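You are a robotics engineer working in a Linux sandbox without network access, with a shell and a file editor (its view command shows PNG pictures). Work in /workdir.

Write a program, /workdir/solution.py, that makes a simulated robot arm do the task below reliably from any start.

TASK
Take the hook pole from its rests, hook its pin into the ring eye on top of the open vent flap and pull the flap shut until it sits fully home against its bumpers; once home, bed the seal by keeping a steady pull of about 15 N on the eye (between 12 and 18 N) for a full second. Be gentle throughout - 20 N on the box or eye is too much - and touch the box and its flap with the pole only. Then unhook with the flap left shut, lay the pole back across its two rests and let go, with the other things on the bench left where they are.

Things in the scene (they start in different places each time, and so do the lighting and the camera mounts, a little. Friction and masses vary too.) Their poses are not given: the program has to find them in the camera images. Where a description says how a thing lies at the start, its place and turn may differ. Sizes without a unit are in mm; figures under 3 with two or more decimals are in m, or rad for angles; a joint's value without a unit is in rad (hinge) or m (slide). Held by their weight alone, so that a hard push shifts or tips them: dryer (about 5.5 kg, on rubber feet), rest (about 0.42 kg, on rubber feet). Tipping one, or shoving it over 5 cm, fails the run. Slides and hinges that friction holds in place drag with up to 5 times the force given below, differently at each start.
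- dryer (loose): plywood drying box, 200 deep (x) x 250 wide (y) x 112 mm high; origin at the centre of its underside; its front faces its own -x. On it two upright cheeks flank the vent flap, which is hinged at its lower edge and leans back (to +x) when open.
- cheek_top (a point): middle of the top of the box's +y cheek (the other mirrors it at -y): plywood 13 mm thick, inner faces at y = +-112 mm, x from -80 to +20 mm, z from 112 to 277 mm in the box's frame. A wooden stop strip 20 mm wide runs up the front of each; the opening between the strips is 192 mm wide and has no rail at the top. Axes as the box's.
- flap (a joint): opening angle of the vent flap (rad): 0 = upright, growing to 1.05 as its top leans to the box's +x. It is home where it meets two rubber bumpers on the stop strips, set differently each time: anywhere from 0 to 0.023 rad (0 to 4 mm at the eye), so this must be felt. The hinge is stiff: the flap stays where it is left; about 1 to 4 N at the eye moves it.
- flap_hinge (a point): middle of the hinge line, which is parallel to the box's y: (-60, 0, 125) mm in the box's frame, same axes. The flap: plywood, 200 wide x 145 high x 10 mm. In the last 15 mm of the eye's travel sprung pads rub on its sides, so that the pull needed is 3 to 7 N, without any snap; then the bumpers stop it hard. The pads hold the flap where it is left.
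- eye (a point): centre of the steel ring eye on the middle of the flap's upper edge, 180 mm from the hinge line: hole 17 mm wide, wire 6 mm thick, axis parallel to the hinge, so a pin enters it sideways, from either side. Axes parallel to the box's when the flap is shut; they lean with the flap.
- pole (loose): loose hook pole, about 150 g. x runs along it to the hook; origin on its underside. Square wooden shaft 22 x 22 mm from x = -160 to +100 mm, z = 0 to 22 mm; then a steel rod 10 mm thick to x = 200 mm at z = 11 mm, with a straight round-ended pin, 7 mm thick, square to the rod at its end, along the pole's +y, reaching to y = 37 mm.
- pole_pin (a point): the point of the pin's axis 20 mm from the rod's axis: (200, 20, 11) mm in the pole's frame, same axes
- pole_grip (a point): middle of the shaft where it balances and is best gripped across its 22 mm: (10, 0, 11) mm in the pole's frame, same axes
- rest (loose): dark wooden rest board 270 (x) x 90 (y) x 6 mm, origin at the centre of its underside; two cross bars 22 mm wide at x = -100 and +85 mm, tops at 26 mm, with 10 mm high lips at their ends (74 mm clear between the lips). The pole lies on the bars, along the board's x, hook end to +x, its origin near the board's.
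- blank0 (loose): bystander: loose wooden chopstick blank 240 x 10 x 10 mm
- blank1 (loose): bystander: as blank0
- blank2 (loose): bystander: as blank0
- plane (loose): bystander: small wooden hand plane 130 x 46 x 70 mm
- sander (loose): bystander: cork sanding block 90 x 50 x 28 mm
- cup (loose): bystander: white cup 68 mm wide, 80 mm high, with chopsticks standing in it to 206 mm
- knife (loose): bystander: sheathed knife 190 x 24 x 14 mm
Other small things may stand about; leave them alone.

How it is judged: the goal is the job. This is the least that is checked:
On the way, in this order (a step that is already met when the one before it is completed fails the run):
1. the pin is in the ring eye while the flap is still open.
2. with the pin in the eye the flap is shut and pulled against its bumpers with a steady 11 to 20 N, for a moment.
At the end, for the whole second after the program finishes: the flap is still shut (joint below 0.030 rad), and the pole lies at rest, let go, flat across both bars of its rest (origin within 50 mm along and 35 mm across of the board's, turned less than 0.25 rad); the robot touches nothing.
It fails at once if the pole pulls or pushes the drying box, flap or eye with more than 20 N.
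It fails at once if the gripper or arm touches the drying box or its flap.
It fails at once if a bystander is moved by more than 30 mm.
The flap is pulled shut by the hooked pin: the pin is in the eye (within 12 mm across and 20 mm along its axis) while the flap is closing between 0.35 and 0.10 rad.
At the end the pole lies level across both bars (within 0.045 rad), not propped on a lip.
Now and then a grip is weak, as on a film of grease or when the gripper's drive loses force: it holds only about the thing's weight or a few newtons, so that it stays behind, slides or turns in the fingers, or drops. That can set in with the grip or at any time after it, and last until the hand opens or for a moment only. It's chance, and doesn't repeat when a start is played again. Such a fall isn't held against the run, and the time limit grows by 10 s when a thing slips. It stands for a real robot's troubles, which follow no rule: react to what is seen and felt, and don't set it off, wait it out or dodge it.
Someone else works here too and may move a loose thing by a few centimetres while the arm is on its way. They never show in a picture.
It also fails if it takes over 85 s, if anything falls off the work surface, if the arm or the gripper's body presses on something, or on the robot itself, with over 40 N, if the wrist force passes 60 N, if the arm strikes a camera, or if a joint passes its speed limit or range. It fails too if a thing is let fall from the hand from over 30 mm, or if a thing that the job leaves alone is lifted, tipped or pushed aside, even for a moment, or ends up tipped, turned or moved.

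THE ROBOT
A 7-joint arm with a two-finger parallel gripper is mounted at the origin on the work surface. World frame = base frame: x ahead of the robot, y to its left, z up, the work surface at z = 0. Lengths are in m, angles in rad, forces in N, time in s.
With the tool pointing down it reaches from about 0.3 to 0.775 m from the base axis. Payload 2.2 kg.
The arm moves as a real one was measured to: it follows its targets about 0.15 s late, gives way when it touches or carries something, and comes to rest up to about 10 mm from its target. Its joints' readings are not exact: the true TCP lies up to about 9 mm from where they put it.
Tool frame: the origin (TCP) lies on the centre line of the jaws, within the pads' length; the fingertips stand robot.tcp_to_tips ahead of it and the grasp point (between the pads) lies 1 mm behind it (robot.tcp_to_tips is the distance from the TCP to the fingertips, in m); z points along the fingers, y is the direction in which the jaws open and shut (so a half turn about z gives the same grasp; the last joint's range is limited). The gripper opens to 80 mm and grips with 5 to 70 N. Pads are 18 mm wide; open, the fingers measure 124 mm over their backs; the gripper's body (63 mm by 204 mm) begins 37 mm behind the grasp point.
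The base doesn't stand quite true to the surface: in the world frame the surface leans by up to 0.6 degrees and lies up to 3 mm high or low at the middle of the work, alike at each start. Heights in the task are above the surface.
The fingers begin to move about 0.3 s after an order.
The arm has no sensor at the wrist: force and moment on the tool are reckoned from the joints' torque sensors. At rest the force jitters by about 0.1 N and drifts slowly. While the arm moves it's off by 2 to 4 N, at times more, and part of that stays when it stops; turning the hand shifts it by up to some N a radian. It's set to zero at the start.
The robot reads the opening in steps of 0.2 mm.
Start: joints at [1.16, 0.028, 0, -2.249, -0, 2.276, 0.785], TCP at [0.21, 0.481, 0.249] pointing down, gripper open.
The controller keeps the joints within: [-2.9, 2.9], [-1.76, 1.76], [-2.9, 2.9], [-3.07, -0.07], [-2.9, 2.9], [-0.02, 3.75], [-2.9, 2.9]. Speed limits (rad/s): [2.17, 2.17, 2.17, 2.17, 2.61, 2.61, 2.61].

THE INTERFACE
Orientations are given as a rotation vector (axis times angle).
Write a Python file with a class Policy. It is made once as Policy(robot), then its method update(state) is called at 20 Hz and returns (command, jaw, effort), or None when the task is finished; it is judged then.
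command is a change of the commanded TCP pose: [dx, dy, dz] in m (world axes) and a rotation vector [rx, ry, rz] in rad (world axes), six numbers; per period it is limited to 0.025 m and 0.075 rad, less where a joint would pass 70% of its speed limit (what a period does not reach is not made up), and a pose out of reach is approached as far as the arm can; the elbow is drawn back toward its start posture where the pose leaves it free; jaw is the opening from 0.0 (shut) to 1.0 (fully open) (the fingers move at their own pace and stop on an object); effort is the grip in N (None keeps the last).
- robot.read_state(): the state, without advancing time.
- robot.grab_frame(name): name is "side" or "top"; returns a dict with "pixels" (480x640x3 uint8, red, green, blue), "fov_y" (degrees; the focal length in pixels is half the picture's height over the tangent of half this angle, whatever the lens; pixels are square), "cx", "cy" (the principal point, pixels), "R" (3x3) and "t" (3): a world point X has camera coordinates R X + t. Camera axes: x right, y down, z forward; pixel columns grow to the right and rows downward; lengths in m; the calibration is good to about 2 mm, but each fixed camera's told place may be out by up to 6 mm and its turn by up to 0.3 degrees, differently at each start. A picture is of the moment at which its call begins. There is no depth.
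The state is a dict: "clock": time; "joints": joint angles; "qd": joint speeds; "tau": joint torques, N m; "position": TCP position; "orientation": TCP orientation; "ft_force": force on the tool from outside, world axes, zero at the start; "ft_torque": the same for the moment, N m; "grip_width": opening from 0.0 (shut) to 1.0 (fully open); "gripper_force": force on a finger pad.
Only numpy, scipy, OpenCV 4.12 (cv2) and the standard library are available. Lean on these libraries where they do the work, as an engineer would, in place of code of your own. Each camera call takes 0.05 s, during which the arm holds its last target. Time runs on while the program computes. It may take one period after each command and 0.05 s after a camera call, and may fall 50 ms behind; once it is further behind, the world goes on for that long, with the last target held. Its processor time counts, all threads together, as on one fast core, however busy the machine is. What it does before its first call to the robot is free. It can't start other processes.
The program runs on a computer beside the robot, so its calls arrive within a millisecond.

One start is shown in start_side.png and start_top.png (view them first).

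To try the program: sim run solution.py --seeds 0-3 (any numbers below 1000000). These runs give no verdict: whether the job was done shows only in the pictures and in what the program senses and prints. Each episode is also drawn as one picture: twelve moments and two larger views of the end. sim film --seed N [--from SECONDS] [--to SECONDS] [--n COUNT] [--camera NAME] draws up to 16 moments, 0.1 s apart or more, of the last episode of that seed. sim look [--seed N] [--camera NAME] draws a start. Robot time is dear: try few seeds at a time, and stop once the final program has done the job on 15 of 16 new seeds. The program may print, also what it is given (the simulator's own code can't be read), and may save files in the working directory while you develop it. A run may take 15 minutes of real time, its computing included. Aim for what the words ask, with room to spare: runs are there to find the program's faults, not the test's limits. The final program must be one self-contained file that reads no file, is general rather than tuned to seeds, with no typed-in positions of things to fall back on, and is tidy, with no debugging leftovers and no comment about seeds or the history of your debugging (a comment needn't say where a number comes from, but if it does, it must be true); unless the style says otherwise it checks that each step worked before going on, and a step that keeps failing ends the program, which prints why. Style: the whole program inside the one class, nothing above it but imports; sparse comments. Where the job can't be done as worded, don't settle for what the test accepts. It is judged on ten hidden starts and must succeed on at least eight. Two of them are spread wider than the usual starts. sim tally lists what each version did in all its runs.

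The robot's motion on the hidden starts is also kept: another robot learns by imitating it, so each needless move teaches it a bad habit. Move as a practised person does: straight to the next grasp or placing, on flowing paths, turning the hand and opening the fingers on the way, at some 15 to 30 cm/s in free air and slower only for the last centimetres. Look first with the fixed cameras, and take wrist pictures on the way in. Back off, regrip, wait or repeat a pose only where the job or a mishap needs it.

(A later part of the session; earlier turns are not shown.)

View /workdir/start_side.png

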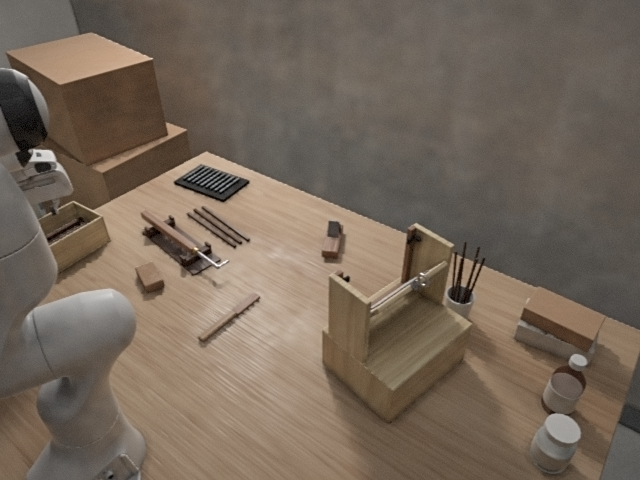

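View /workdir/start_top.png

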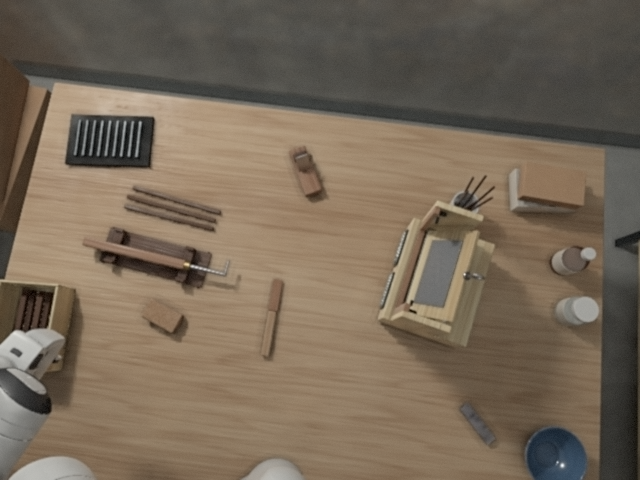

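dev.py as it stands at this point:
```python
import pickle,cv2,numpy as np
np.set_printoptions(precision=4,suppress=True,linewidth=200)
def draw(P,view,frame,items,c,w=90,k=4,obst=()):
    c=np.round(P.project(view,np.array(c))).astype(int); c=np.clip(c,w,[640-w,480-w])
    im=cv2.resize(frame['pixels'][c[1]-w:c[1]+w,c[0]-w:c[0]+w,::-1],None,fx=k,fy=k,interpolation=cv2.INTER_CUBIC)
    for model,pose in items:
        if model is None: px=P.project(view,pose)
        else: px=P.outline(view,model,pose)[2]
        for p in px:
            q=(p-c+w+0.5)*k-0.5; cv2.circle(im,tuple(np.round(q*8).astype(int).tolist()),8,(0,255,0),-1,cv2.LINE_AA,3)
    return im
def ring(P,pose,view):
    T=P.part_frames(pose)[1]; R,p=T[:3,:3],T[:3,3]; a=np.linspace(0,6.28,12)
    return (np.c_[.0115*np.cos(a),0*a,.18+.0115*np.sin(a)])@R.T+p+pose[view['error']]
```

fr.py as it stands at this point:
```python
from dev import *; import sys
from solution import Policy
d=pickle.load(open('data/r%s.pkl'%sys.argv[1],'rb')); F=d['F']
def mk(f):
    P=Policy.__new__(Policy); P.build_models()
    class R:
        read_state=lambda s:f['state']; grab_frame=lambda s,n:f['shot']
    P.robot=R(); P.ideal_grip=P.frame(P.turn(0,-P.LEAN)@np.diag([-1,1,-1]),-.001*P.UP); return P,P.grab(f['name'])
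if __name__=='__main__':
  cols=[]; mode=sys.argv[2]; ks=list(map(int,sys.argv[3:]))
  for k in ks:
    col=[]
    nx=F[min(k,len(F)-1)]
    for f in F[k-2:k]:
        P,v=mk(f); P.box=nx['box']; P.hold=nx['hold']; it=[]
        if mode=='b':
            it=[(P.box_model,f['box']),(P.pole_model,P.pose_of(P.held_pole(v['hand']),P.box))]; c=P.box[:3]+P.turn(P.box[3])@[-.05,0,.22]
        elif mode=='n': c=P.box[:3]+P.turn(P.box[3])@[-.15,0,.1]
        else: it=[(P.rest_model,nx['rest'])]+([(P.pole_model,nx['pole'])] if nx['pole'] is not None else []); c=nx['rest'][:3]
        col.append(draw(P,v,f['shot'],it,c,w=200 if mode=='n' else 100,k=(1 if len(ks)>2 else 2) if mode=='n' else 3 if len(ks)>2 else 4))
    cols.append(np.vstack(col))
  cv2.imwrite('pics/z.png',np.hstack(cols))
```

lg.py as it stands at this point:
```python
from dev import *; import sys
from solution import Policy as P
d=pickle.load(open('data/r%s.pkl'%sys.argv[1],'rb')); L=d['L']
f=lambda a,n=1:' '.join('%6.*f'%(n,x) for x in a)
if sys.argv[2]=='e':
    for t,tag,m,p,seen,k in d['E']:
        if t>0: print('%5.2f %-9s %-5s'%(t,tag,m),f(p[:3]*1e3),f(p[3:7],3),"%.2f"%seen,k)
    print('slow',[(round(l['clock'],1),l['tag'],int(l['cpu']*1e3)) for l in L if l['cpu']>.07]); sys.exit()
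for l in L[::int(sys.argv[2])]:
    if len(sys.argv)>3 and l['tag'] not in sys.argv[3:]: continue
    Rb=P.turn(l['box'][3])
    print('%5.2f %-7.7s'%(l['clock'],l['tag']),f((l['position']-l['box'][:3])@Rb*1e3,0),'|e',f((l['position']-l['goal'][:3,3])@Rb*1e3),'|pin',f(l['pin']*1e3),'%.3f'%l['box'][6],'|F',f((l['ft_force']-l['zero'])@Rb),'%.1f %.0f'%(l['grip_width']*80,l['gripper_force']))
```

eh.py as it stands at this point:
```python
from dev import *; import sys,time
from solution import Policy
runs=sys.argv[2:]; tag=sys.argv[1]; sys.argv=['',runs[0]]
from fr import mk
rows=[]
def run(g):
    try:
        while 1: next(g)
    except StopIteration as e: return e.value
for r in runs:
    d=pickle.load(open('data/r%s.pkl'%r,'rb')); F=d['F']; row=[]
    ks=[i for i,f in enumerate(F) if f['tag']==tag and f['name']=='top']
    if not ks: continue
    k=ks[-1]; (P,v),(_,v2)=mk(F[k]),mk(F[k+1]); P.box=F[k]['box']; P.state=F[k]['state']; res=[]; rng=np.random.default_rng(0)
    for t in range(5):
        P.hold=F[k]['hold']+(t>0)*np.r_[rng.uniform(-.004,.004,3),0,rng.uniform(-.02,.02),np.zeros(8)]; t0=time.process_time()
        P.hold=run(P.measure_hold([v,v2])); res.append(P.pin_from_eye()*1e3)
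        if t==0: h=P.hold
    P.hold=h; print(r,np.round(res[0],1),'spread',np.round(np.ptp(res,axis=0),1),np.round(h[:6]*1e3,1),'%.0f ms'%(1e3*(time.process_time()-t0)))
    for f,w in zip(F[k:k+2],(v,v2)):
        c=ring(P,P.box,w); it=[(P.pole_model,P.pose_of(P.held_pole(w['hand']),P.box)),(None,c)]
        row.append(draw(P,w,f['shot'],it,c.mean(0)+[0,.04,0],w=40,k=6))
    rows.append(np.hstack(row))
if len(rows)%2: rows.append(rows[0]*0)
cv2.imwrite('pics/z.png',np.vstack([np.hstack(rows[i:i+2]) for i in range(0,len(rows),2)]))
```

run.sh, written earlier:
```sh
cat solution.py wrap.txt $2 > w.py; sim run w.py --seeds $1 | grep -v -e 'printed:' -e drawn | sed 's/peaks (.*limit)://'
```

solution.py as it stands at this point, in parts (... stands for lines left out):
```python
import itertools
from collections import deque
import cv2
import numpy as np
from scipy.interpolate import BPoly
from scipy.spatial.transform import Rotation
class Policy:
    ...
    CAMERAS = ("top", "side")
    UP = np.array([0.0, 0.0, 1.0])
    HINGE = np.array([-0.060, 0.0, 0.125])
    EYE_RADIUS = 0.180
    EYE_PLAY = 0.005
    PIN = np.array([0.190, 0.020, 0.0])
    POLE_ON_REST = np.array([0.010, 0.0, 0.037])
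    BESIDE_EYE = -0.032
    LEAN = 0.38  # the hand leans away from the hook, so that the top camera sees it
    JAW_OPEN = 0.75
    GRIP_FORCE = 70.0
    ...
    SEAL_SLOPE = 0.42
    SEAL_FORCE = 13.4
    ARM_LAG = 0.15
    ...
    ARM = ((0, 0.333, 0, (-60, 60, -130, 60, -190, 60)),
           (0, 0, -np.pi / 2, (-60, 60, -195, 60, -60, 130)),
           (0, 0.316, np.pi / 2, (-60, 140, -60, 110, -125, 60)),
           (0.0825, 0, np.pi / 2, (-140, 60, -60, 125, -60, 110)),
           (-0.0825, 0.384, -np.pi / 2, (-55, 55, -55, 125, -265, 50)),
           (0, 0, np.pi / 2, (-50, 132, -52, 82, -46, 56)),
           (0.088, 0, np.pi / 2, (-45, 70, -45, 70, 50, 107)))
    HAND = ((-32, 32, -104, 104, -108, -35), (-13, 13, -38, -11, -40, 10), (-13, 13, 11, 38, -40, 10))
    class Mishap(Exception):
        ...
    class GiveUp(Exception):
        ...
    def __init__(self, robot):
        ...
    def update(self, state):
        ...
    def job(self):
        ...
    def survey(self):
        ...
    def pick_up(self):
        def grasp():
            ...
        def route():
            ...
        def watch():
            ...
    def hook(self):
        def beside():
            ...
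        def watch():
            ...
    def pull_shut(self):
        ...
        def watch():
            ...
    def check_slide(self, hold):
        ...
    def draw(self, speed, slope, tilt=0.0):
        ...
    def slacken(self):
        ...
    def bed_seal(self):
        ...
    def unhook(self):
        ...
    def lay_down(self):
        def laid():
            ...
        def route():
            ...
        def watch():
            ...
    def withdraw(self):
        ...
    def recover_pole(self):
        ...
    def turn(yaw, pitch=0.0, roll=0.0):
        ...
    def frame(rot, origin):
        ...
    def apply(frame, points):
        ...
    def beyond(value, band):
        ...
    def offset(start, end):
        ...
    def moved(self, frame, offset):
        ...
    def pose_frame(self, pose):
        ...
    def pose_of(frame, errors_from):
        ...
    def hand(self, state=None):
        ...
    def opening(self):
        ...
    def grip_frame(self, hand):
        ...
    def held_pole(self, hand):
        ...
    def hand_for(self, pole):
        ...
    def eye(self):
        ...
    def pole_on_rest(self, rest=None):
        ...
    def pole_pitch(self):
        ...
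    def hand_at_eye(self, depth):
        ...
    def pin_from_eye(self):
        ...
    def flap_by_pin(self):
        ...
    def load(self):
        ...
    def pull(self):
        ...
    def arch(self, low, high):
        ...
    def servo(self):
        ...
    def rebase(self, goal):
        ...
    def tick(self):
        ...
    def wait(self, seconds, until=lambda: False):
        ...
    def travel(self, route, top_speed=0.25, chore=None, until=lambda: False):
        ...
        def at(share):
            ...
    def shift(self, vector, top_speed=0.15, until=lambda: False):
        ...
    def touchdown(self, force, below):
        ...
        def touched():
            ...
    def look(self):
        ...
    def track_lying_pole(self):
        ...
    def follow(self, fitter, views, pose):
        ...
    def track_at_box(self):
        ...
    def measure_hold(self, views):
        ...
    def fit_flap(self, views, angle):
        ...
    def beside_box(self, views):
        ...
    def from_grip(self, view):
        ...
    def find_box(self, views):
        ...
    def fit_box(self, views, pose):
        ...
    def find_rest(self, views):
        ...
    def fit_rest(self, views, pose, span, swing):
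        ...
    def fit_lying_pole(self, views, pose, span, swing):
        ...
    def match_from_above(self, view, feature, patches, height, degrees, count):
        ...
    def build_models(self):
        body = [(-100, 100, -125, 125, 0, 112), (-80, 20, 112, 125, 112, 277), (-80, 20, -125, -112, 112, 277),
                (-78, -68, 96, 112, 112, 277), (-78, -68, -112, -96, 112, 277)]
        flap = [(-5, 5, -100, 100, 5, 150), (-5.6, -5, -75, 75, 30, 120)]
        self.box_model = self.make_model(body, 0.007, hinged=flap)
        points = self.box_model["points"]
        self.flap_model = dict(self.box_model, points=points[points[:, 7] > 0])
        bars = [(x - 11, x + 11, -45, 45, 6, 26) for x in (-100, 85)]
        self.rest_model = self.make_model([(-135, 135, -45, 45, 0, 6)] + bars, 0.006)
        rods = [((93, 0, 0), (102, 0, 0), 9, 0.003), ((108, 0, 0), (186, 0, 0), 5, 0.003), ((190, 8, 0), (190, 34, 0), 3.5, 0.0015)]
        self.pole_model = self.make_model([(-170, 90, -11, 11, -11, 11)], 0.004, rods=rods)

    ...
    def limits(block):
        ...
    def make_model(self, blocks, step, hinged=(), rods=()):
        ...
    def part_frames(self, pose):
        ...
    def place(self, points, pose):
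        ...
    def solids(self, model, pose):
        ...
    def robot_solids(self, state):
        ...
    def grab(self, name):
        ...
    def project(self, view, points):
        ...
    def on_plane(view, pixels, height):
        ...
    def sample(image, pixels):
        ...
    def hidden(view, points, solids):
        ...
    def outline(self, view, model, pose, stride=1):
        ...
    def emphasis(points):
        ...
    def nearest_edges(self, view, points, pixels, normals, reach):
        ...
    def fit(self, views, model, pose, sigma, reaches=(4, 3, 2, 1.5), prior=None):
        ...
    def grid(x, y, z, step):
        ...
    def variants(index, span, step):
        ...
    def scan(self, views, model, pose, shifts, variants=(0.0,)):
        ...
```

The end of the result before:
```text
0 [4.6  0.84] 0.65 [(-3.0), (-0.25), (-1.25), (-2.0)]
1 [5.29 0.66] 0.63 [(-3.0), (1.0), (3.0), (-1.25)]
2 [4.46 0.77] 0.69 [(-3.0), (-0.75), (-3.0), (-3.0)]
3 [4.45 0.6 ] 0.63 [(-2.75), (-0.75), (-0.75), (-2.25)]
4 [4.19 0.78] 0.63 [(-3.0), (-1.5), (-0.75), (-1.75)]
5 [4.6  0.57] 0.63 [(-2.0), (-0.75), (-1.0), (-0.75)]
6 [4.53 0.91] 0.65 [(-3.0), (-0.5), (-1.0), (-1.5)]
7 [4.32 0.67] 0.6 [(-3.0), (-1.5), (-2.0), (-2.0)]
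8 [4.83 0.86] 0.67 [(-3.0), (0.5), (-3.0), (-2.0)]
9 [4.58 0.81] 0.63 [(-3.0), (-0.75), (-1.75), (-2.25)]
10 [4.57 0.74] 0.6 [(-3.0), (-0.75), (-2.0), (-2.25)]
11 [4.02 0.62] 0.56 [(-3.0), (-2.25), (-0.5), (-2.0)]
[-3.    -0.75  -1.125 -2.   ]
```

```bash
cd /workdir; cat > t8.py <<'E'
from dev import *; import sys
sys.argv=['','4910']
from fr import mk
rows=[]
for r in '98988 4910 8602 54464 53733 28913'.split():
    F=pickle.load(open('data/r%s.pkl'%r,'rb'))['F']; row=[]
    for f in F[-2:]:
        P,v=mk(f); P.box=f['box']; c=ring(P,P.box,v)
        row.append(draw(P,v,f['shot'],[(P.box_model,P.box),(None,c)],c.mean(0)-[0,0,.015],w=20,k=12))
        im=v['image']; gy=lambda a:np.abs(cv2.Sobel(a,-1,0,1)); gx=lambda a:np.abs(cv2.Sobel(a,-1,1,0))
        rgb=v['rgb']; Y=rgb@np.float32([.3,.59,.11]); C=rgb[...,0]-rgb[...,2]
        cy=[(gy(Y)*np.roll(gy(C),k,0)).mean() for k in(-1,0,1)]; cx=[(gx(Y)*np.roll(gx(C),k,1)).mean() for k in(-1,0,1)]
        print(r,f['name'],[round(float((c[2]-c[0])/2/(2*c[1]-c[0]-c[2])),2) for c in(cx,cy)],P.box[6])
    rows.append(np.hstack(row))
cv2.imwrite('pics/z.png',np.vstack([np.hstack(rows[i:i+2]) for i in range(0,len(rows),2)]))
E
python3 t8.py
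```

View /workdir/pics/z.png

```text
98988 top [0.05, 0.22] 0.005831720381683198
98988 side [0.03, 0.11] 0.005831720381683198
4910 top [0.02, 0.17] 0.009274897736599235
4910 side [-0.01, 0.19] 0.009274897736599235
8602 top [0.01, 0.14] 0.01738099944675863
8602 side [-0.0, 0.07] 0.01738099944675863
54464 top [0.17, 0.13] 0.011856774102273
54464 side [0.12, 0.08] 0.011856774102273
53733 top [0.13, 0.13] 0.021963087446820618
53733 side [-0.01, 0.08] 0.021963087446820618
28913 top [0.04, 0.15] 0.0138934533318915
28913 side [-0.07, -0.03] 0.0138934533318915
```

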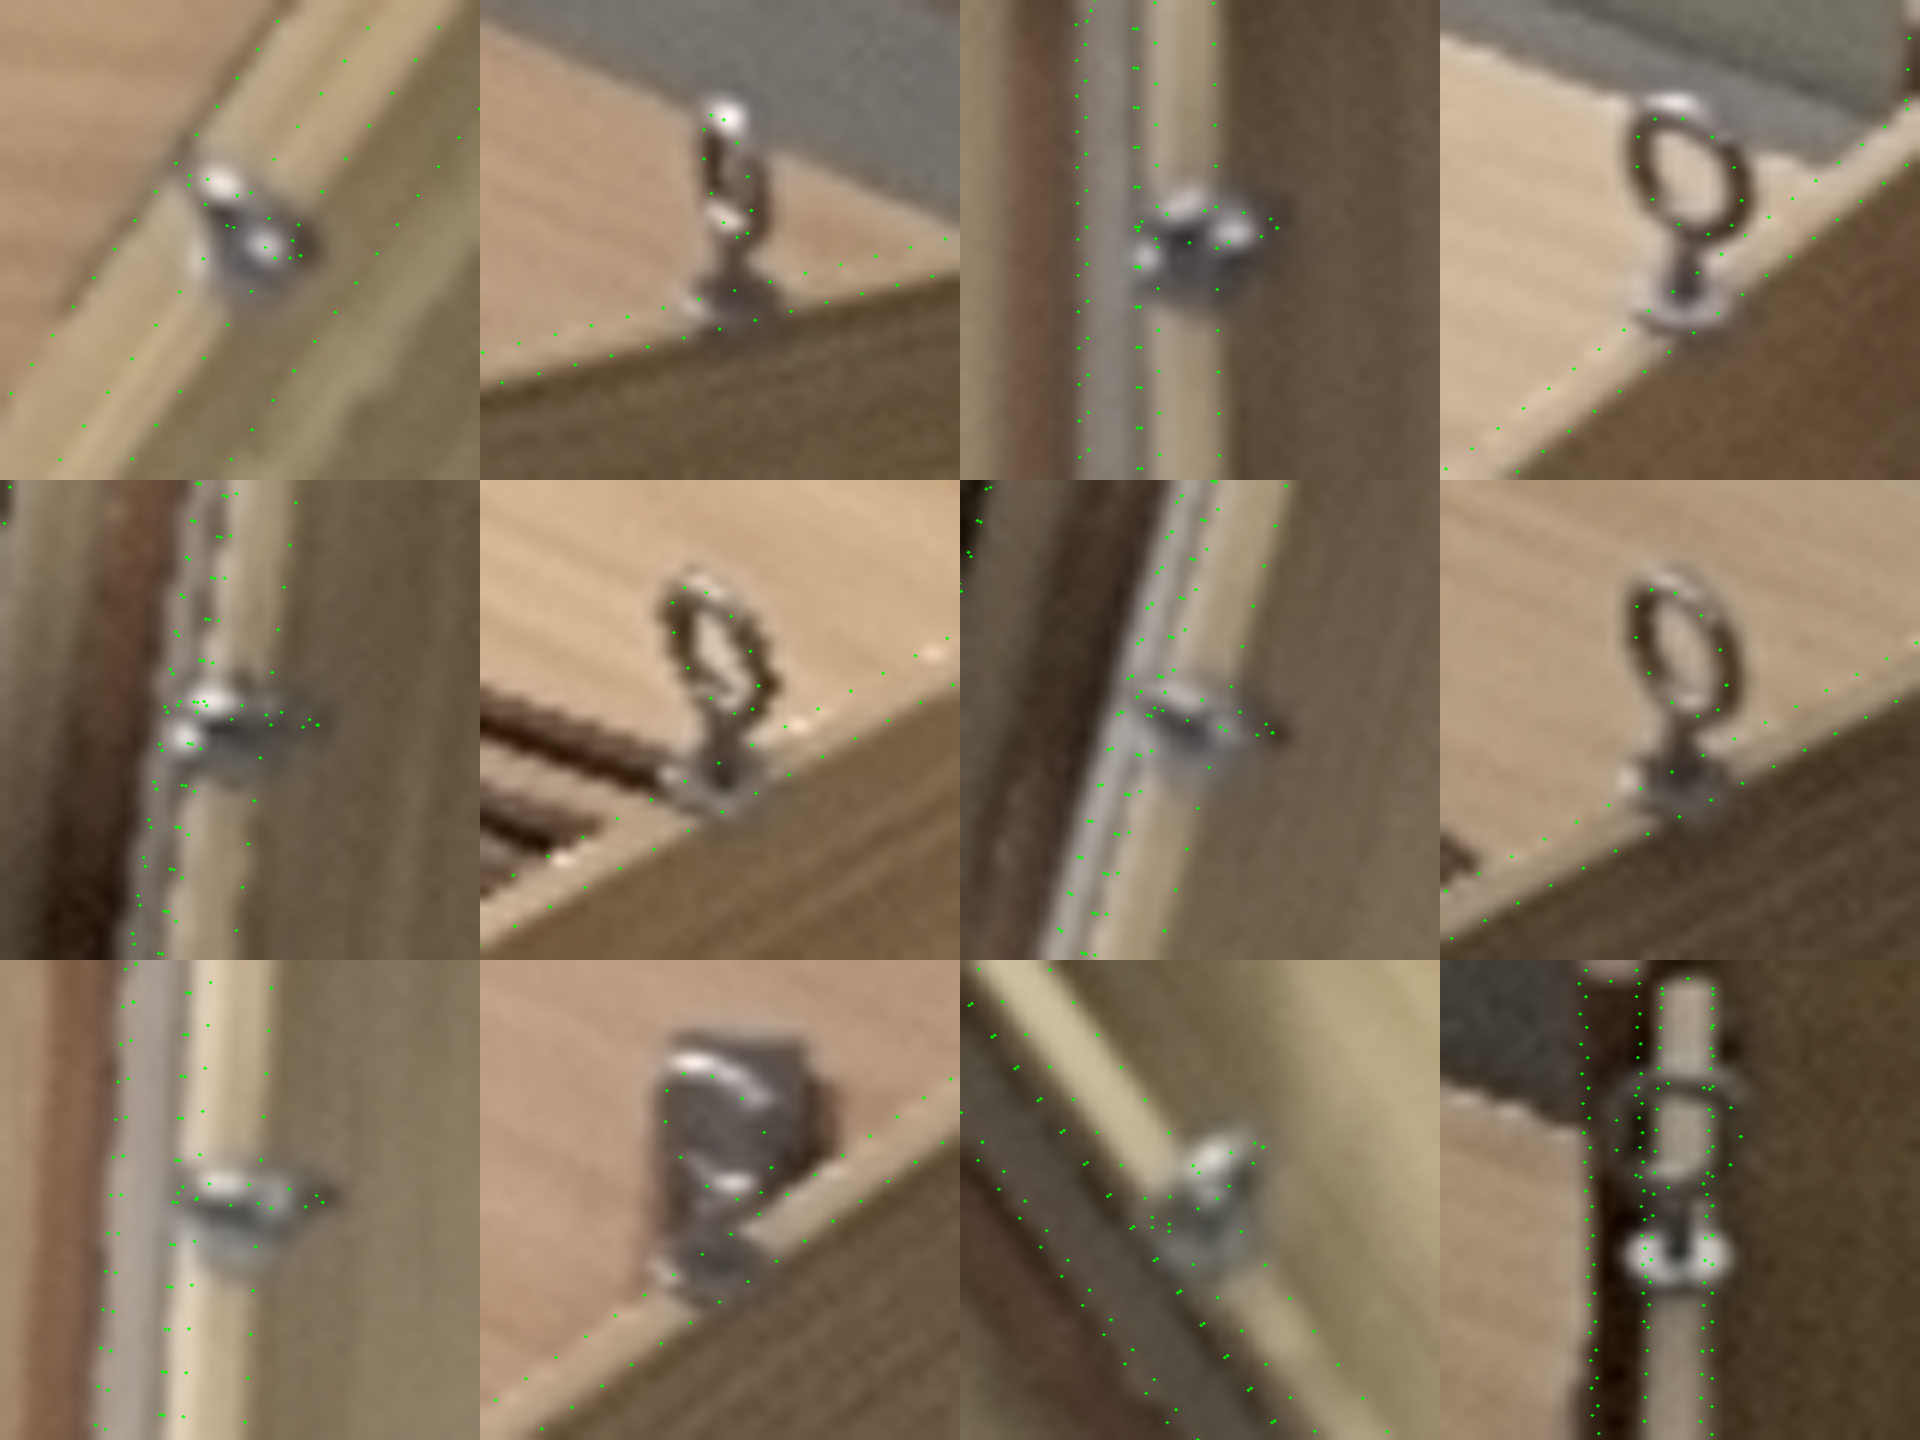

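```bash
cd /workdir; cat > t9.py <<'E'
from dev import *; import sys
sys.argv=['','4910']
from fr import mk
ims=[]
for i in range(12):
    d=pickle.load(open(f'd0/s{i}.pkl','rb'))
    (P,v),(_,v2)=[mk(dict(name=n,shot=d[n],state=d['state'])) for n in('top','side')]
    pose,q=P.find_box([v,v2]); pts=P.flap_model['points']; r=[]
    a=np.linspace(0,2*np.pi,13); c=np.c_[11.5*np.cos(a),0*a,180+11.5*np.sin(a)]
    rg=P.make_model([],1,rods=[(c[k],c[k+1],3,.002) for k in range(12)])['points']; rg[:,7]=1
    sets=dict(top=pts[pts[:,2]>.1499],pan=pts[(pts[:,0]<-.0055)],ring=rg)
    for w in (v,v2):
      for nm,p in sets.items():
        sc=[]; ds=np.arange(-.05,.051,.004)
        for dt in ds:
            pp,_,px,n=P.outline(w,dict(P.box_model,points=p),pose+dt*(np.arange(13)==6))
            if len(px)<5: sc.append(0); continue
            e=np.linalg.norm((P.sample(w['image'],(px+.5*n)[:,None])-P.sample(w['image'],(px-.5*n)[:,None]))*P.emphasis(pp),axis=2); sc.append((e/(e+.2)).mean())
        r.append('%s %3.0f'%(nm,1e3*ds[np.argmax(sc)]) if max(sc)>0 else nm+'  --')
    print(i,np.round(pose[[3,6]],3),round(q,2),' | '.join(r))
    ims.append(np.hstack([draw(P,w,d[n],[(P.flap_model,pose),(None,ring(P,pose,w))],ring(P,pose,w).mean(0)+[0,.01,-.01],w=20,k=8) for w,n in zip((v,v2),P.CAMERAS)]))
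cv2.imwrite('pics/z.png',np.vstack([np.hstack(ims[r:r+3]) for r in (0,3,6,9)]))
E
python3 t9.py
```

View /workdir/pics/z.png

```text
0 [4.603 0.845] 0.65 top  14 | pan  10 | ring -38 | top  -2 | pan  -2 | ring -22
1 [5.286 0.657] 0.63 top  -6 | pan  14 | ring  14 | top  -6 | pan -22 | ring -14
2 [4.464 0.773] 0.69 top   2 | pan  10 | ring -50 | top  -6 | pan   2 | ring -10
3 [4.451 0.6  ] 0.63 top  -2 | pan   2 | ring -14 | top -18 | pan  50 | ring -26
4 [4.186 0.777] 0.63 top  -2 | pan  -2 | ring -18 | top  -6 | pan  10 | ring -22
5 [4.6   0.572] 0.63 top -50 | pan   6 | ring  -6 | top  -6 | pan  -2 | ring -18
6 [4.527 0.905] 0.65 top -10 | pan   6 | ring -46 | top  -2 | pan -34 | ring -14
7 [4.317 0.67 ] 0.6 top  -2 | pan   2 | ring -22 | top -26 | pan  38 | ring -18
8 [4.834 0.862] 0.67 top   6 | pan   2 | ring -50 | top  -2 | pan   2 | ring -22
9 [4.576 0.814] 0.63 top  -6 | pan   2 | ring  -2 | top -50 | pan   2 | ring -30
10 [4.574 0.743] 0.6 top -18 | pan  -2 | ring -30 | top -50 | pan   2 | ring -30
11 [4.021 0.618] 0.56 top  -6 | pan   2 | ring -50 | top  -6 | pan  -- | ring -14
```

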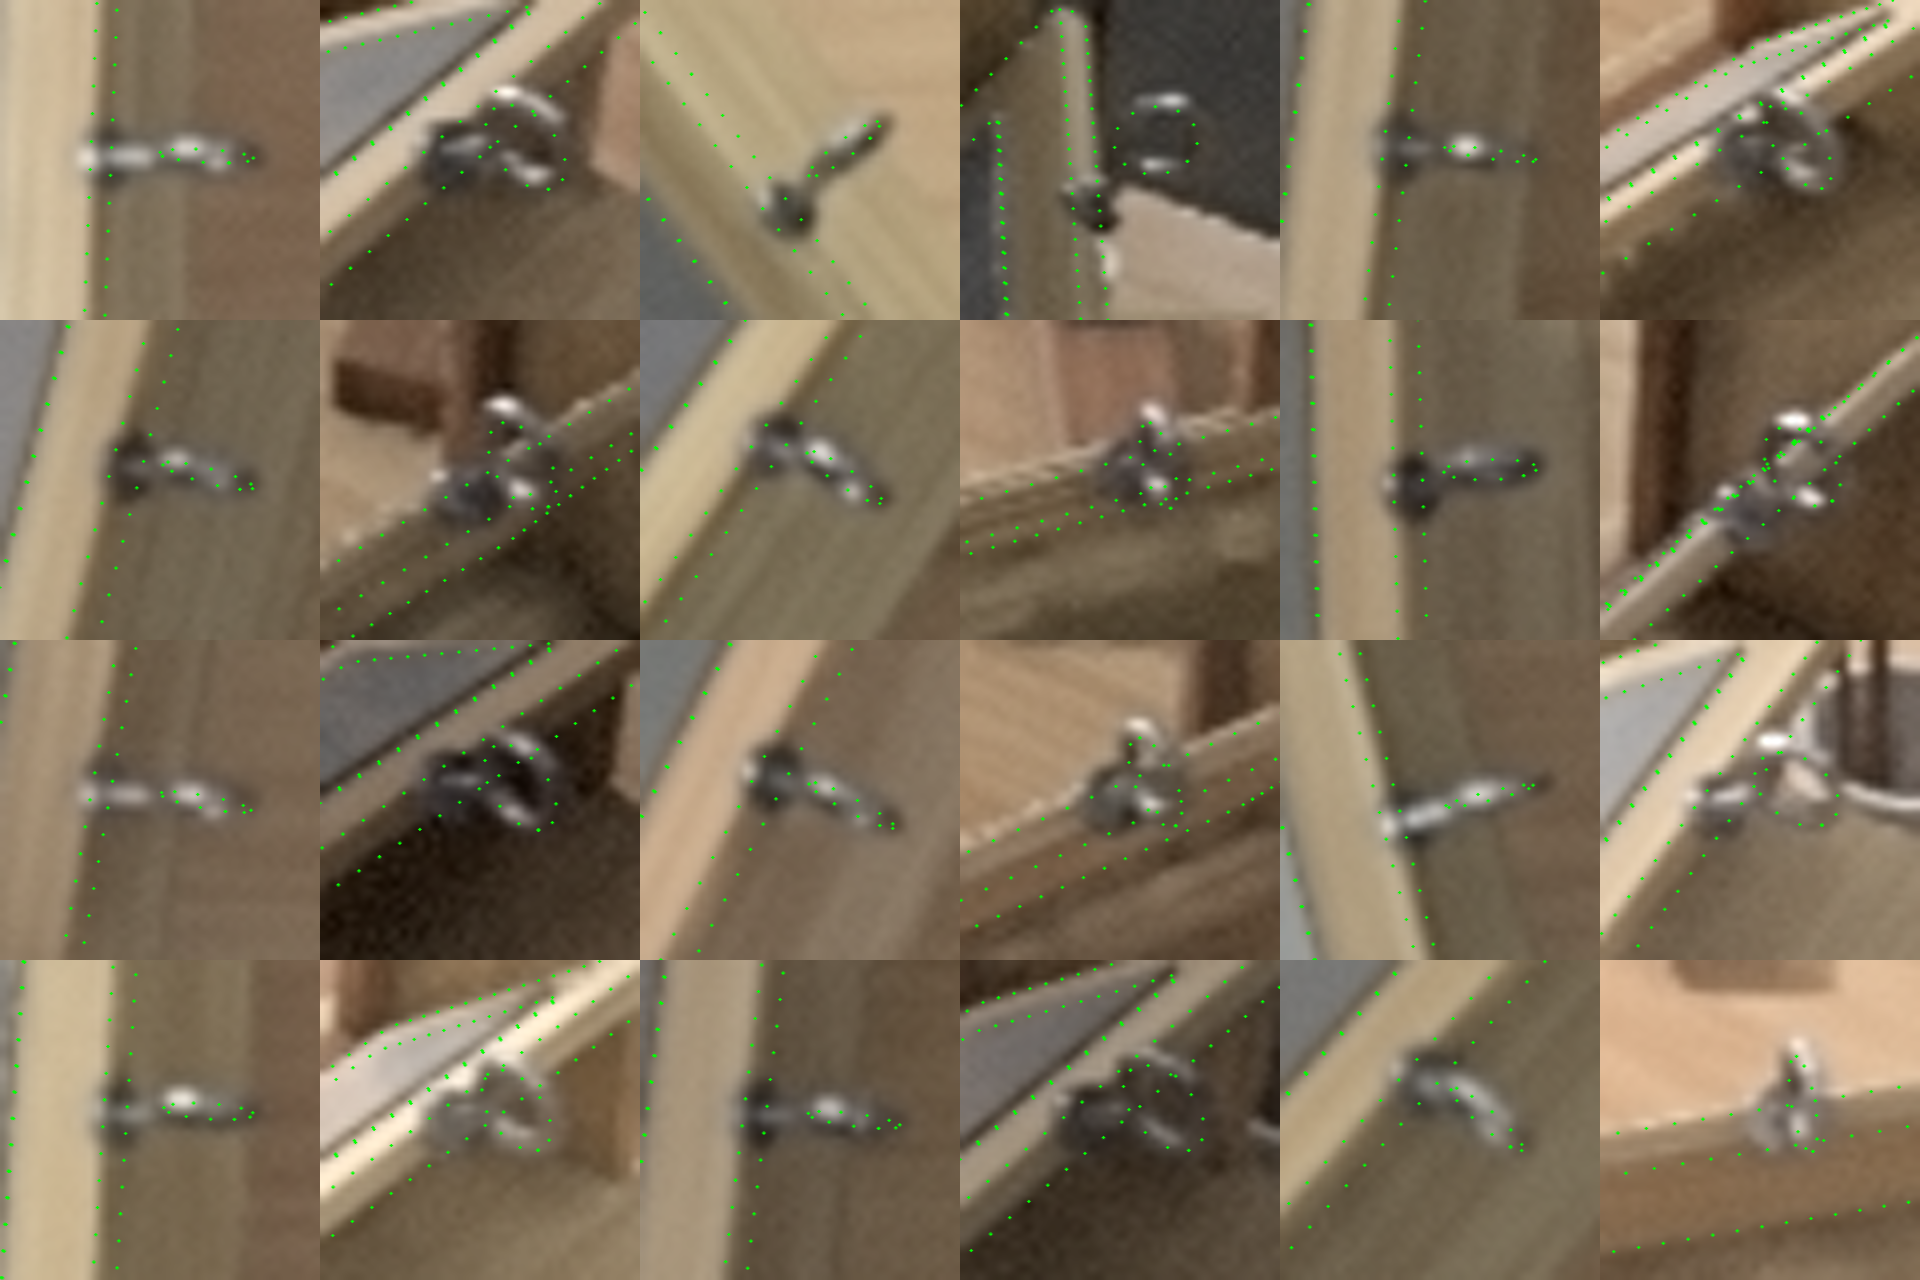

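```bash
cd /workdir; sed -i 's/(-5.6, -5, -75, 75, 30, 120)/(-5.4, -5, -76, 76, 29, 122)/' solution.py; cat >> wrap.txt <<'E'
    def bed_seal(s):
        yield from _Base.bed_seal(s)
        F=np.mean(s.forces,axis=0); s.held=(F-s.force_zero)@s.turn(s.box[3])
        print('seal',np.round(s.held,1),'|%.1f| wrist %.1f'%(np.linalg.norm(s.held),np.linalg.norm(s.held-[0,0,1.47])),'pin',np.round(s.pin_from_eye()*1e3,1),'flap %.3f'%s.flap_by_pin())
    def slacken(s):
        a=s.pin_from_eye(); yield from _Base.slacken(s)
        if not s.sealed: print('taut',np.round(a*1e3,1),'->',np.round(s.pin_from_eye()*1e3,1))
    def pull_shut(s):
        t=s.state['clock']; Fs=[np.linalg.norm(l['ft_force']-l['zero']) for l in s.L if l['clock']>t-1]
        n=len(s.L); yield from _Base.pull_shut(s)
        print('insert F %.1f; pull peak %.1f; th %.2f yaw %.2f'%(max(Fs),max(np.linalg.norm(l['ft_force']-l['zero']) for l in s.L[n:]),s.L[n-1]['box'][6],s.box[3]-4.712))
    def unhook(s):
        h=s.hooked; yield from _Base.unhook(s)
        if h: print('after',np.round(s.load(),1))
E
bash run.sh 6-13
```

```text
seed 6: ran (34.18 s, 1.02 s of it while the program computed)
   {'wrist_N': 14.09, 'joint_speed': 0.44}
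    insert F 0.7; pull peak 10.6; th 0.90 yaw -0.19
    taut [ 0.3 -3.6  4.6] -> [12.  -4.5  0.9]
    17.4 s: the flap sticks short of home
    taut [-4.9  0.4  1.6] -> [-0.   1.4 -1.1]
    after [ 0.7  0.4 -0.7]
    insert F 1.7; pull peak 7.5; th 0.02 yaw -0.18
    taut [-5.4  4.5 -1.3] -> [-1.3  4.8 -0.6]
    seal [13.5  4.6  6.6] |15.8| wrist 15.2 pin [-5.   2.1 -2. ] flap 0.019
    after [ 0.4  1.  -1. ]
    Done: flap shut, seal bedded, pole back on its rest.
    log 85412
seed 7: ran (23.82 s, 0.68 s of it while the program computed)
   {'wrist_N': 12.34, 'joint_speed': 0.33}
    insert F 1.8; pull peak 9.7; th 0.66 yaw -0.40
    taut [-8.4  0.2  0.3] -> [-3.8 -0.9  1. ]
    seal [13.3  0.4  4.8] |14.1| wrist 13.7 pin [-5.  -0.7 -0.9] flap 0.014
    after [ 0.2 -1.9 -0.6]
    Done: flap shut, seal bedded, pole back on its rest.
    log 105740
seed 8: ran (25.23 s, 0.78 s of it while the program computed)
   {'wrist_N': 13.96, 'joint_speed': 0.4}
    insert F 1.1; pull peak 8.8; th 0.86 yaw 0.12
    taut [-4.7 -3.6  1. ] -> [-0.9 -4.3  0.5]
    seal [13.3 -0.2  4.8] |14.1| wrist 13.7 pin [-5.  -1.3 -1.6] flap 0.005
    after [-1.2 -0.4  1.5]
    Done: flap shut, seal bedded, pole back on its rest.
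    log 18822
seed 9: ran (24.23 s, 0.58 s of it while the program computed)
   {'wrist_N': 14.1, 'joint_speed': 0.44}
    insert F 1.0; pull peak 10.8; th 0.81 yaw -0.14
    taut [-9.9 -4.8  2.6] -> [-5.8 -4.9  1.7]
    seal [13.3 -0.5  4.4] |14.0| wrist 13.6 pin [-5.  -1.6 -1.3] flap 0.013
    after [-1.7  0.6 -0.8]
    Done: flap shut, seal bedded, pole back on its rest.
    log 33315
seed 10: ran (25.64 s, 1.19 s of it while the program computed)
   {'wrist_N': 14.12, 'joint_speed': 0.41}
    insert F 1.3; pull peak 10.6; th 0.74 yaw -0.14
    taut [-8.3 -5.9  3.1] -> [-3.8 -5.7  3. ]
    seal [13.2 -1.5  4.8] |14.1| wrist 13.7 pin [-5.  -0.3 -0.5] flap 0.010
    after [-0.4 -0.8 -0.1]
    Done: flap shut, seal bedded, pole back on its rest.
    log 87517
seed 11: ran (24.32 s, 0.67 s of it while the program computed)
   {'wrist_N': 14.27, 'joint_speed': 0.38}
    insert F 1.2; pull peak 8.8; th 0.61 yaw -0.69
    taut [-6.9 -2.5  9.1] -> [-3.2 -2.9  7.4]
    seal [13.3 -1.3  6.1] |14.7| wrist 14.1 pin [-5.  -1.8  5.3] flap 0.019
    after [-1.   1.2  0.5]
    Done: flap shut, seal bedded, pole back on its rest.
    log 79297
seed 12: ran (24.44 s, 0.49 s of it while the program computed)
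   {'wrist_N': 12.24, 'joint_speed': 0.44}
    insert F 1.9; pull peak 7.1; th 0.68 yaw -0.11
    taut [-13.1  -2.2  -2.1] -> [-9.9 -2.   1. ]
    seal [10.5 -0.   3.7] |11.1| wrist 10.7 pin [-11.3  -2.5   0. ] flap -0.035
    after [ 0.4 -0.1  1.6]
    Done: flap shut, seal bedded, pole back on its rest.
    log 19332
seed 13: ran (24.63 s, 0.73 s of it while the program computed)
   {'wrist_N': 12.59, 'joint_speed': 0.39}
    insert F 2.3; pull peak 8.9; th 0.58 yaw -0.21
    taut [-14.1  -4.7   0.5] -> [-9.9 -5.7  1.6]
    seal [10.5  0.1  3.1] |11.0| wrist 10.7 pin [-8.6 -2.  -1.5] flap -0.021
    after [-0.3  0.6 -0. ]
    Done: flap shut, seal bedded, pole back on its rest.
    log 48345
8 run
```

```bash
cd /workdir; export OMP_NUM_THREADS=1 OPENBLAS_NUM_THREADS=1; python3 lg.py 85412 e | grep -v rest | head -32; python3 lg.py 19332 e | grep -v rest;  python3 lg.py 19332 5 bed_seal; python3 eh.py bed_seal 19332 48345 79297 33315 87517 105740
```

View /workdir/pics/z.png

```text
 1.77 pick_up   pole   517.8  147.1   38.9  4.511  0.002  0.000  0.000 0.65 4
 2.42 pick_up   pole   517.9  148.1   38.9  4.510  0.004  0.000  0.000 0.67 6
 5.17 hook      box    491.0 -214.6    0.1  4.525  0.001 -0.001  0.900 0.66 8
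 5.22 hook      pole    -3.8   -6.5    6.6  0.000 -0.006 -0.001  0.000 0.55 8
 5.28 hook      pole    -1.9   -6.4    5.6  0.002  0.001 -0.001  0.000 0.57 8
 5.33 hook      pole    -1.9   -6.7    8.7  0.001  0.013 -0.001  0.000 0.57 8
 5.83 hook      box    491.0 -214.6    0.1  4.525  0.001 -0.001  0.899 0.65 10
 5.88 hook      pole    -6.0   -4.4    3.7 -0.001  0.006  0.000  0.000 0.59 10
 5.92 hook      pole    -3.7   -4.0    3.6 -0.001  0.016 -0.000  0.000 0.65 10
 5.97 hook      pole    -3.6   -4.1    4.9 -0.000  0.023 -0.000  0.000 0.65 10
 7.17 hook      box    491.1 -214.5    0.1  4.525  0.001 -0.001  0.901 0.58 12
 7.22 hook      pole    -4.1   -3.3    3.4  0.006  0.027  0.000  0.000 0.61 12
 7.28 hook      pole    -4.1   -3.3    3.4  0.006  0.026  0.000  0.000 0.62 12
 7.33 hook      pole    -4.1   -3.4    4.0  0.006  0.030  0.000  0.000 0.61 12
 9.07 pull_shut pole    -6.6   -1.8    1.0 -0.001  0.017  0.000  0.000 0.49 14
 9.12 pull_shut pole    -4.9   -1.7    1.6  0.000  0.031  0.000  0.000 0.48 14
 9.18 pull_shut pole    -6.5   -1.9    2.0 -0.001  0.026  0.001  0.000 0.48 14
 9.22 pull_shut pole    -6.8   -1.6   -3.0 -0.002 -0.009 -0.000  0.000 0.49 14
 9.22 pull_shut flap   490.9 -214.5    0.1  4.526  0.001 -0.001  0.900 0.68 14
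 9.83 pull_shut pole    -2.4   -1.7    2.9  0.002  0.032 -0.000  0.000 0.50 16
 9.88 pull_shut pole    -3.5   -0.3    1.7 -0.005  0.027 -0.000  0.000 0.50 16
 9.93 pull_shut pole    -3.1   -1.7    4.0  0.001  0.036 -0.000  0.000 0.50 16
 9.98 pull_shut flap   490.9 -214.5    0.1  4.526  0.001 -0.001  0.752 0.57 16
10.58 pull_shut pole    -4.5   -4.1    3.9  0.007  0.023  0.001  0.000 0.52 18
10.63 pull_shut pole    -4.5   -4.1    4.3  0.007  0.025  0.001  0.000 0.52 18
10.68 pull_shut pole    -4.2   -3.5    4.6  0.004  0.033  0.001  0.000 0.51 18
10.73 pull_shut flap   490.9 -214.5    0.1  4.526  0.001 -0.001  0.455 0.51 18
11.33 pull_shut pole    -5.4   -4.8    4.3  0.005  0.016  0.001  0.000 0.55 20
11.38 pull_shut pole   -10.9   -4.0    0.7  0.003  0.032  0.001  0.000 0.55 20
11.43 pull_shut pole   -10.9   -4.1    1.0  0.003  0.034  0.001  0.000 0.55 20
11.48 pull_shut flap   490.9 -214.5    0.1  4.526  0.001 -0.001  0.215 0.55 20
12.48 bed_seal  pole     3.3   -5.3    3.9  0.006  0.021  0.001  0.000 0.55 22
 1.59 pick_up   pole   554.0  330.0   36.5  4.932 -0.002  0.000  0.000 0.70 4
 2.19 pick_up   pole   553.9  330.2   36.3  4.935 -0.002  0.000  0.000 0.70 6
 4.84 hook      box    485.0  -81.8   -0.8  4.602  0.002  0.000  0.678 0.68 8
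 4.89 hook      pole    -0.2    1.4   -3.5  0.002 -0.006 -0.000  0.000 0.63 8
 4.94 hook      pole     3.2    1.7   -4.0  0.002 -0.005 -0.000  0.000 0.66 8
 4.99 hook      pole     0.5    1.8   -4.0  0.002 -0.002 -0.001  0.000 0.65 8
 5.54 hook      box    485.0  -81.8   -0.8  4.603  0.002  0.000  0.677 0.68 10
 5.59 hook      pole     0.7   -0.3   -2.9 -0.000 -0.009  0.000  0.000 0.67 10
 5.64 hook      pole     0.4   -1.1   -0.5  0.002 -0.001  0.002  0.000 0.65 10
 5.69 hook      pole     1.1   -0.2   -2.6  0.000 -0.004 -0.000  0.000 0.65 10
 6.89 hook      box    485.0  -81.8   -0.8  4.603  0.002  0.000  0.678 0.67 12
 6.94 hook      pole     2.2   -3.4   -2.3  0.004 -0.024  0.001  0.000 0.64 12
 6.99 hook      pole     2.3   -3.7    1.6  0.005 -0.002  0.001  0.000 0.65 12
 7.04 hook      pole     2.2   -3.8    2.1  0.005  0.000  0.001  0.000 0.65 12
 7.64 hook      box    485.0  -81.8   -0.8  4.603  0.002  0.000  0.680 0.67 14
 7.69 hook      pole     2.2   -3.7    0.9  0.006 -0.007  0.001  0.000 0.65 14
 7.74 hook      pole     2.3   -3.8    2.2  0.006 -0.000  0.001  0.000 0.65 14
 7.79 hook      pole     2.3   -3.9    2.4  0.006  0.001  0.001  0.000 0.65 14
 9.44 pull_shut pole     2.0   -3.9    2.4  0.002 -0.005  0.001  0.000 0.58 16
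 9.49 pull_shut pole     1.9   -3.9    2.6  0.002 -0.004  0.001  0.000 0.58 16
 9.54 pull_shut pole     1.9   -3.9    2.9  0.002 -0.002  0.001  0.000 0.58 16
 9.59 pull_shut flap   485.1  -81.8   -0.8  4.603  0.002  0.000  0.678 0.71 16
10.19 pull_shut pole     1.8   -3.3    2.4  0.003 -0.024  0.002  0.000 0.64 18
10.24 pull_shut pole    -2.8   -3.6    3.5  0.009 -0.007  0.002  0.000 0.58 18
10.29 pull_shut pole    -5.0   -3.0    3.2  0.005  0.010  0.001  0.000 0.56 18
10.34 pull_shut flap   485.1  -81.8   -0.8  4.603  0.002  0.000  0.404 0.58 18
10.94 pull_shut pole     0.1   -3.4    2.9  0.006 -0.017  0.001  0.000 0.61 20
10.99 pull_shut pole    -5.1   -3.4    3.0  0.007 -0.010  0.000  0.000 0.63 20
11.04 pull_shut pole    -6.0   -2.8   -2.0  0.007 -0.004  0.000  0.000 0.57 20
11.09 pull_shut flap   485.1  -81.8   -0.8  4.603  0.002  0.000  0.153 0.63 20
12.14 bed_seal  pole    -6.8   -3.2   -6.6  0.001 -0.028  0.001  0.000 0.59 22
12.19 bed_seal  pole    -7.0   -3.5   -0.5  0.001  0.005 -0.000  0.000 0.59 22
12.24 bed_seal  pole    -7.1   -3.5    0.9  0.001  0.015 -0.001  0.000 0.61 22
19.39 lay_down  pole     0.3   -6.7    6.8 -0.005 -0.003  0.001  0.000 0.64 24
19.44 lay_down  pole     1.0   -6.5    6.6 -0.003  0.004 -0.000  0.000 0.63 24
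19.49 lay_down  pole    -2.1   -2.5    4.3  0.004  0.006 -0.001  0.000 0.70 24
19.84 lay_down  pole    -2.1   -0.0   -1.8  0.002 -0.015 -0.000  0.000 0.64 26
19.89 lay_down  pole   -11.3    1.2   -3.1  0.002  0.016 -0.001  0.000 0.63 26
19.94 lay_down  pole    -3.9    1.0   -3.2  0.002  0.016 -0.001  0.000 0.63 26
19.99 lay_down  flap   485.1  -81.8   -0.8  4.603  0.002  0.000  0.009 0.74 26
23.14 withdraw  pole   551.3  309.0   36.7  4.986  0.000  0.000  0.000 0.73 28
slow [(0.0, 'pick_up', 529)]
12.04 bed_sea   -239    -18    234 |e    8.7    6.5   -3.9 |pin   -5.9   -1.6    4.6 0.014 |F    8.4   -1.0    1.8 21.1 70
12.34 bed_sea   -239    -18    234 |e    5.4    6.9   -5.1 |pin  -13.2   -2.2   -2.0 0.014 |F    8.2   -1.3    1.2 21.1 70
12.59 bed_sea   -238    -17    234 |e   -0.6    7.5   -5.8 |pin  -12.6   -2.0   -0.8 0.014 |F    3.3   -1.5   -0.5 21.1 70
12.84 bed_sea   -237    -17    235 |e   -3.6    8.4   -4.7 |pin  -11.4   -1.9    0.5 0.014 |F    0.3   -1.4   -1.4 21.1 70
13.09 bed_sea   -235    -16    234 |e   -3.3    8.7   -4.1 |pin   -9.4   -2.2    1.0 0.014 |F   -1.2   -1.3   -1.3 21.1 70
13.34 bed_sea   -234    -17    234 |e   -2.3    8.4   -4.4 |pin   -8.8   -2.7    1.5 0.014 |F   -1.7   -1.3   -1.5 21.1 70
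13.59 bed_sea   -234    -17    235 |e    2.3    7.7   -1.8 |pin   -9.3   -2.7    2.2 0.014 |F    0.9   -0.0    0.1 21.1 70
13.84 bed_sea   -236    -18    233 |e    5.7    6.1   -0.9 |pin  -11.3   -3.0    1.4 0.014 |F    2.6   -0.0    0.7 21.1 70
14.09 bed_sea   -237    -18    232 |e    9.9    5.0   -0.4 |pin  -12.4   -3.0    0.3 0.014 |F    5.5    0.1    2.1 21.1 70
14.34 bed_sea   -237    -17    230 |e   12.8    5.9    0.2 |pin  -13.2   -2.2   -0.6 0.014 |F    8.9   -0.5    3.7 21.1 70
14.59 bed_sea   -238    -16    230 |e   14.4    6.7    0.3 |pin  -13.5   -1.8   -1.0 0.014 |F   11.3   -0.7    4.5 21.1 70
14.84 bed_sea   -238    -16    230 |e   14.5    7.0    0.3 |pin  -13.7   -1.8   -0.9 0.014 |F   12.2   -0.5    5.0 21.1 70
15.09 bed_sea   -238    -16    230 |e   13.6    7.1   -0.1 |pin  -13.7   -2.0   -0.7 0.014 |F   11.9   -0.2    4.6 21.1 70
15.34 bed_sea   -238    -16    230 |e   13.1    6.8   -0.0 |pin  -13.7   -2.3   -0.3 0.014 |F   11.3    0.0    3.9 21.1 70
15.59 bed_sea   -238    -16    230 |e   12.9    6.5    0.0 |pin  -13.8   -2.5   -0.1 0.014 |F   10.7    0.1    3.7 21.1 70
15.84 bed_sea   -238    -15    230 |e   12.8    6.4    0.1 |pin  -13.8   -2.5    0.0 0.014 |F   10.6    0.0    3.6 21.1 70
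16.09 bed_sea   -238    -15    230 |e   12.7    6.2    0.3 |pin  -13.8   -2.5    0.0 0.014 |F   10.4   -0.1    3.5 21.1 70
16.34 bed_sea   -238    -15    230 |e   12.8    6.1    0.2 |pin  -13.8   -2.5    0.0 0.014 |F   10.5    0.0    3.7 21.1 70
16.59 bed_sea   -237    -15    230 |e   12.8    6.0    0.2 |pin  -13.8   -2.5    0.0 0.014 |F   10.5   -0.0    3.5 21.1 70
Traceback (most recent call last):
  File "/workdir/eh.py", line 25, in <module>
    cv2.imwrite('pics/z.png',np.vstack([np.hstack(rows[i:i+2]) for i in range(0,len(rows),2)]))
                             ~~~~~~~~~^^^^^^^^^^^^^^^^^^^^^^^^^^^^^^^^^^^^^^^^^^^^^^^^^^^^^^^^
ValueError: need at least one array to concatenate
```

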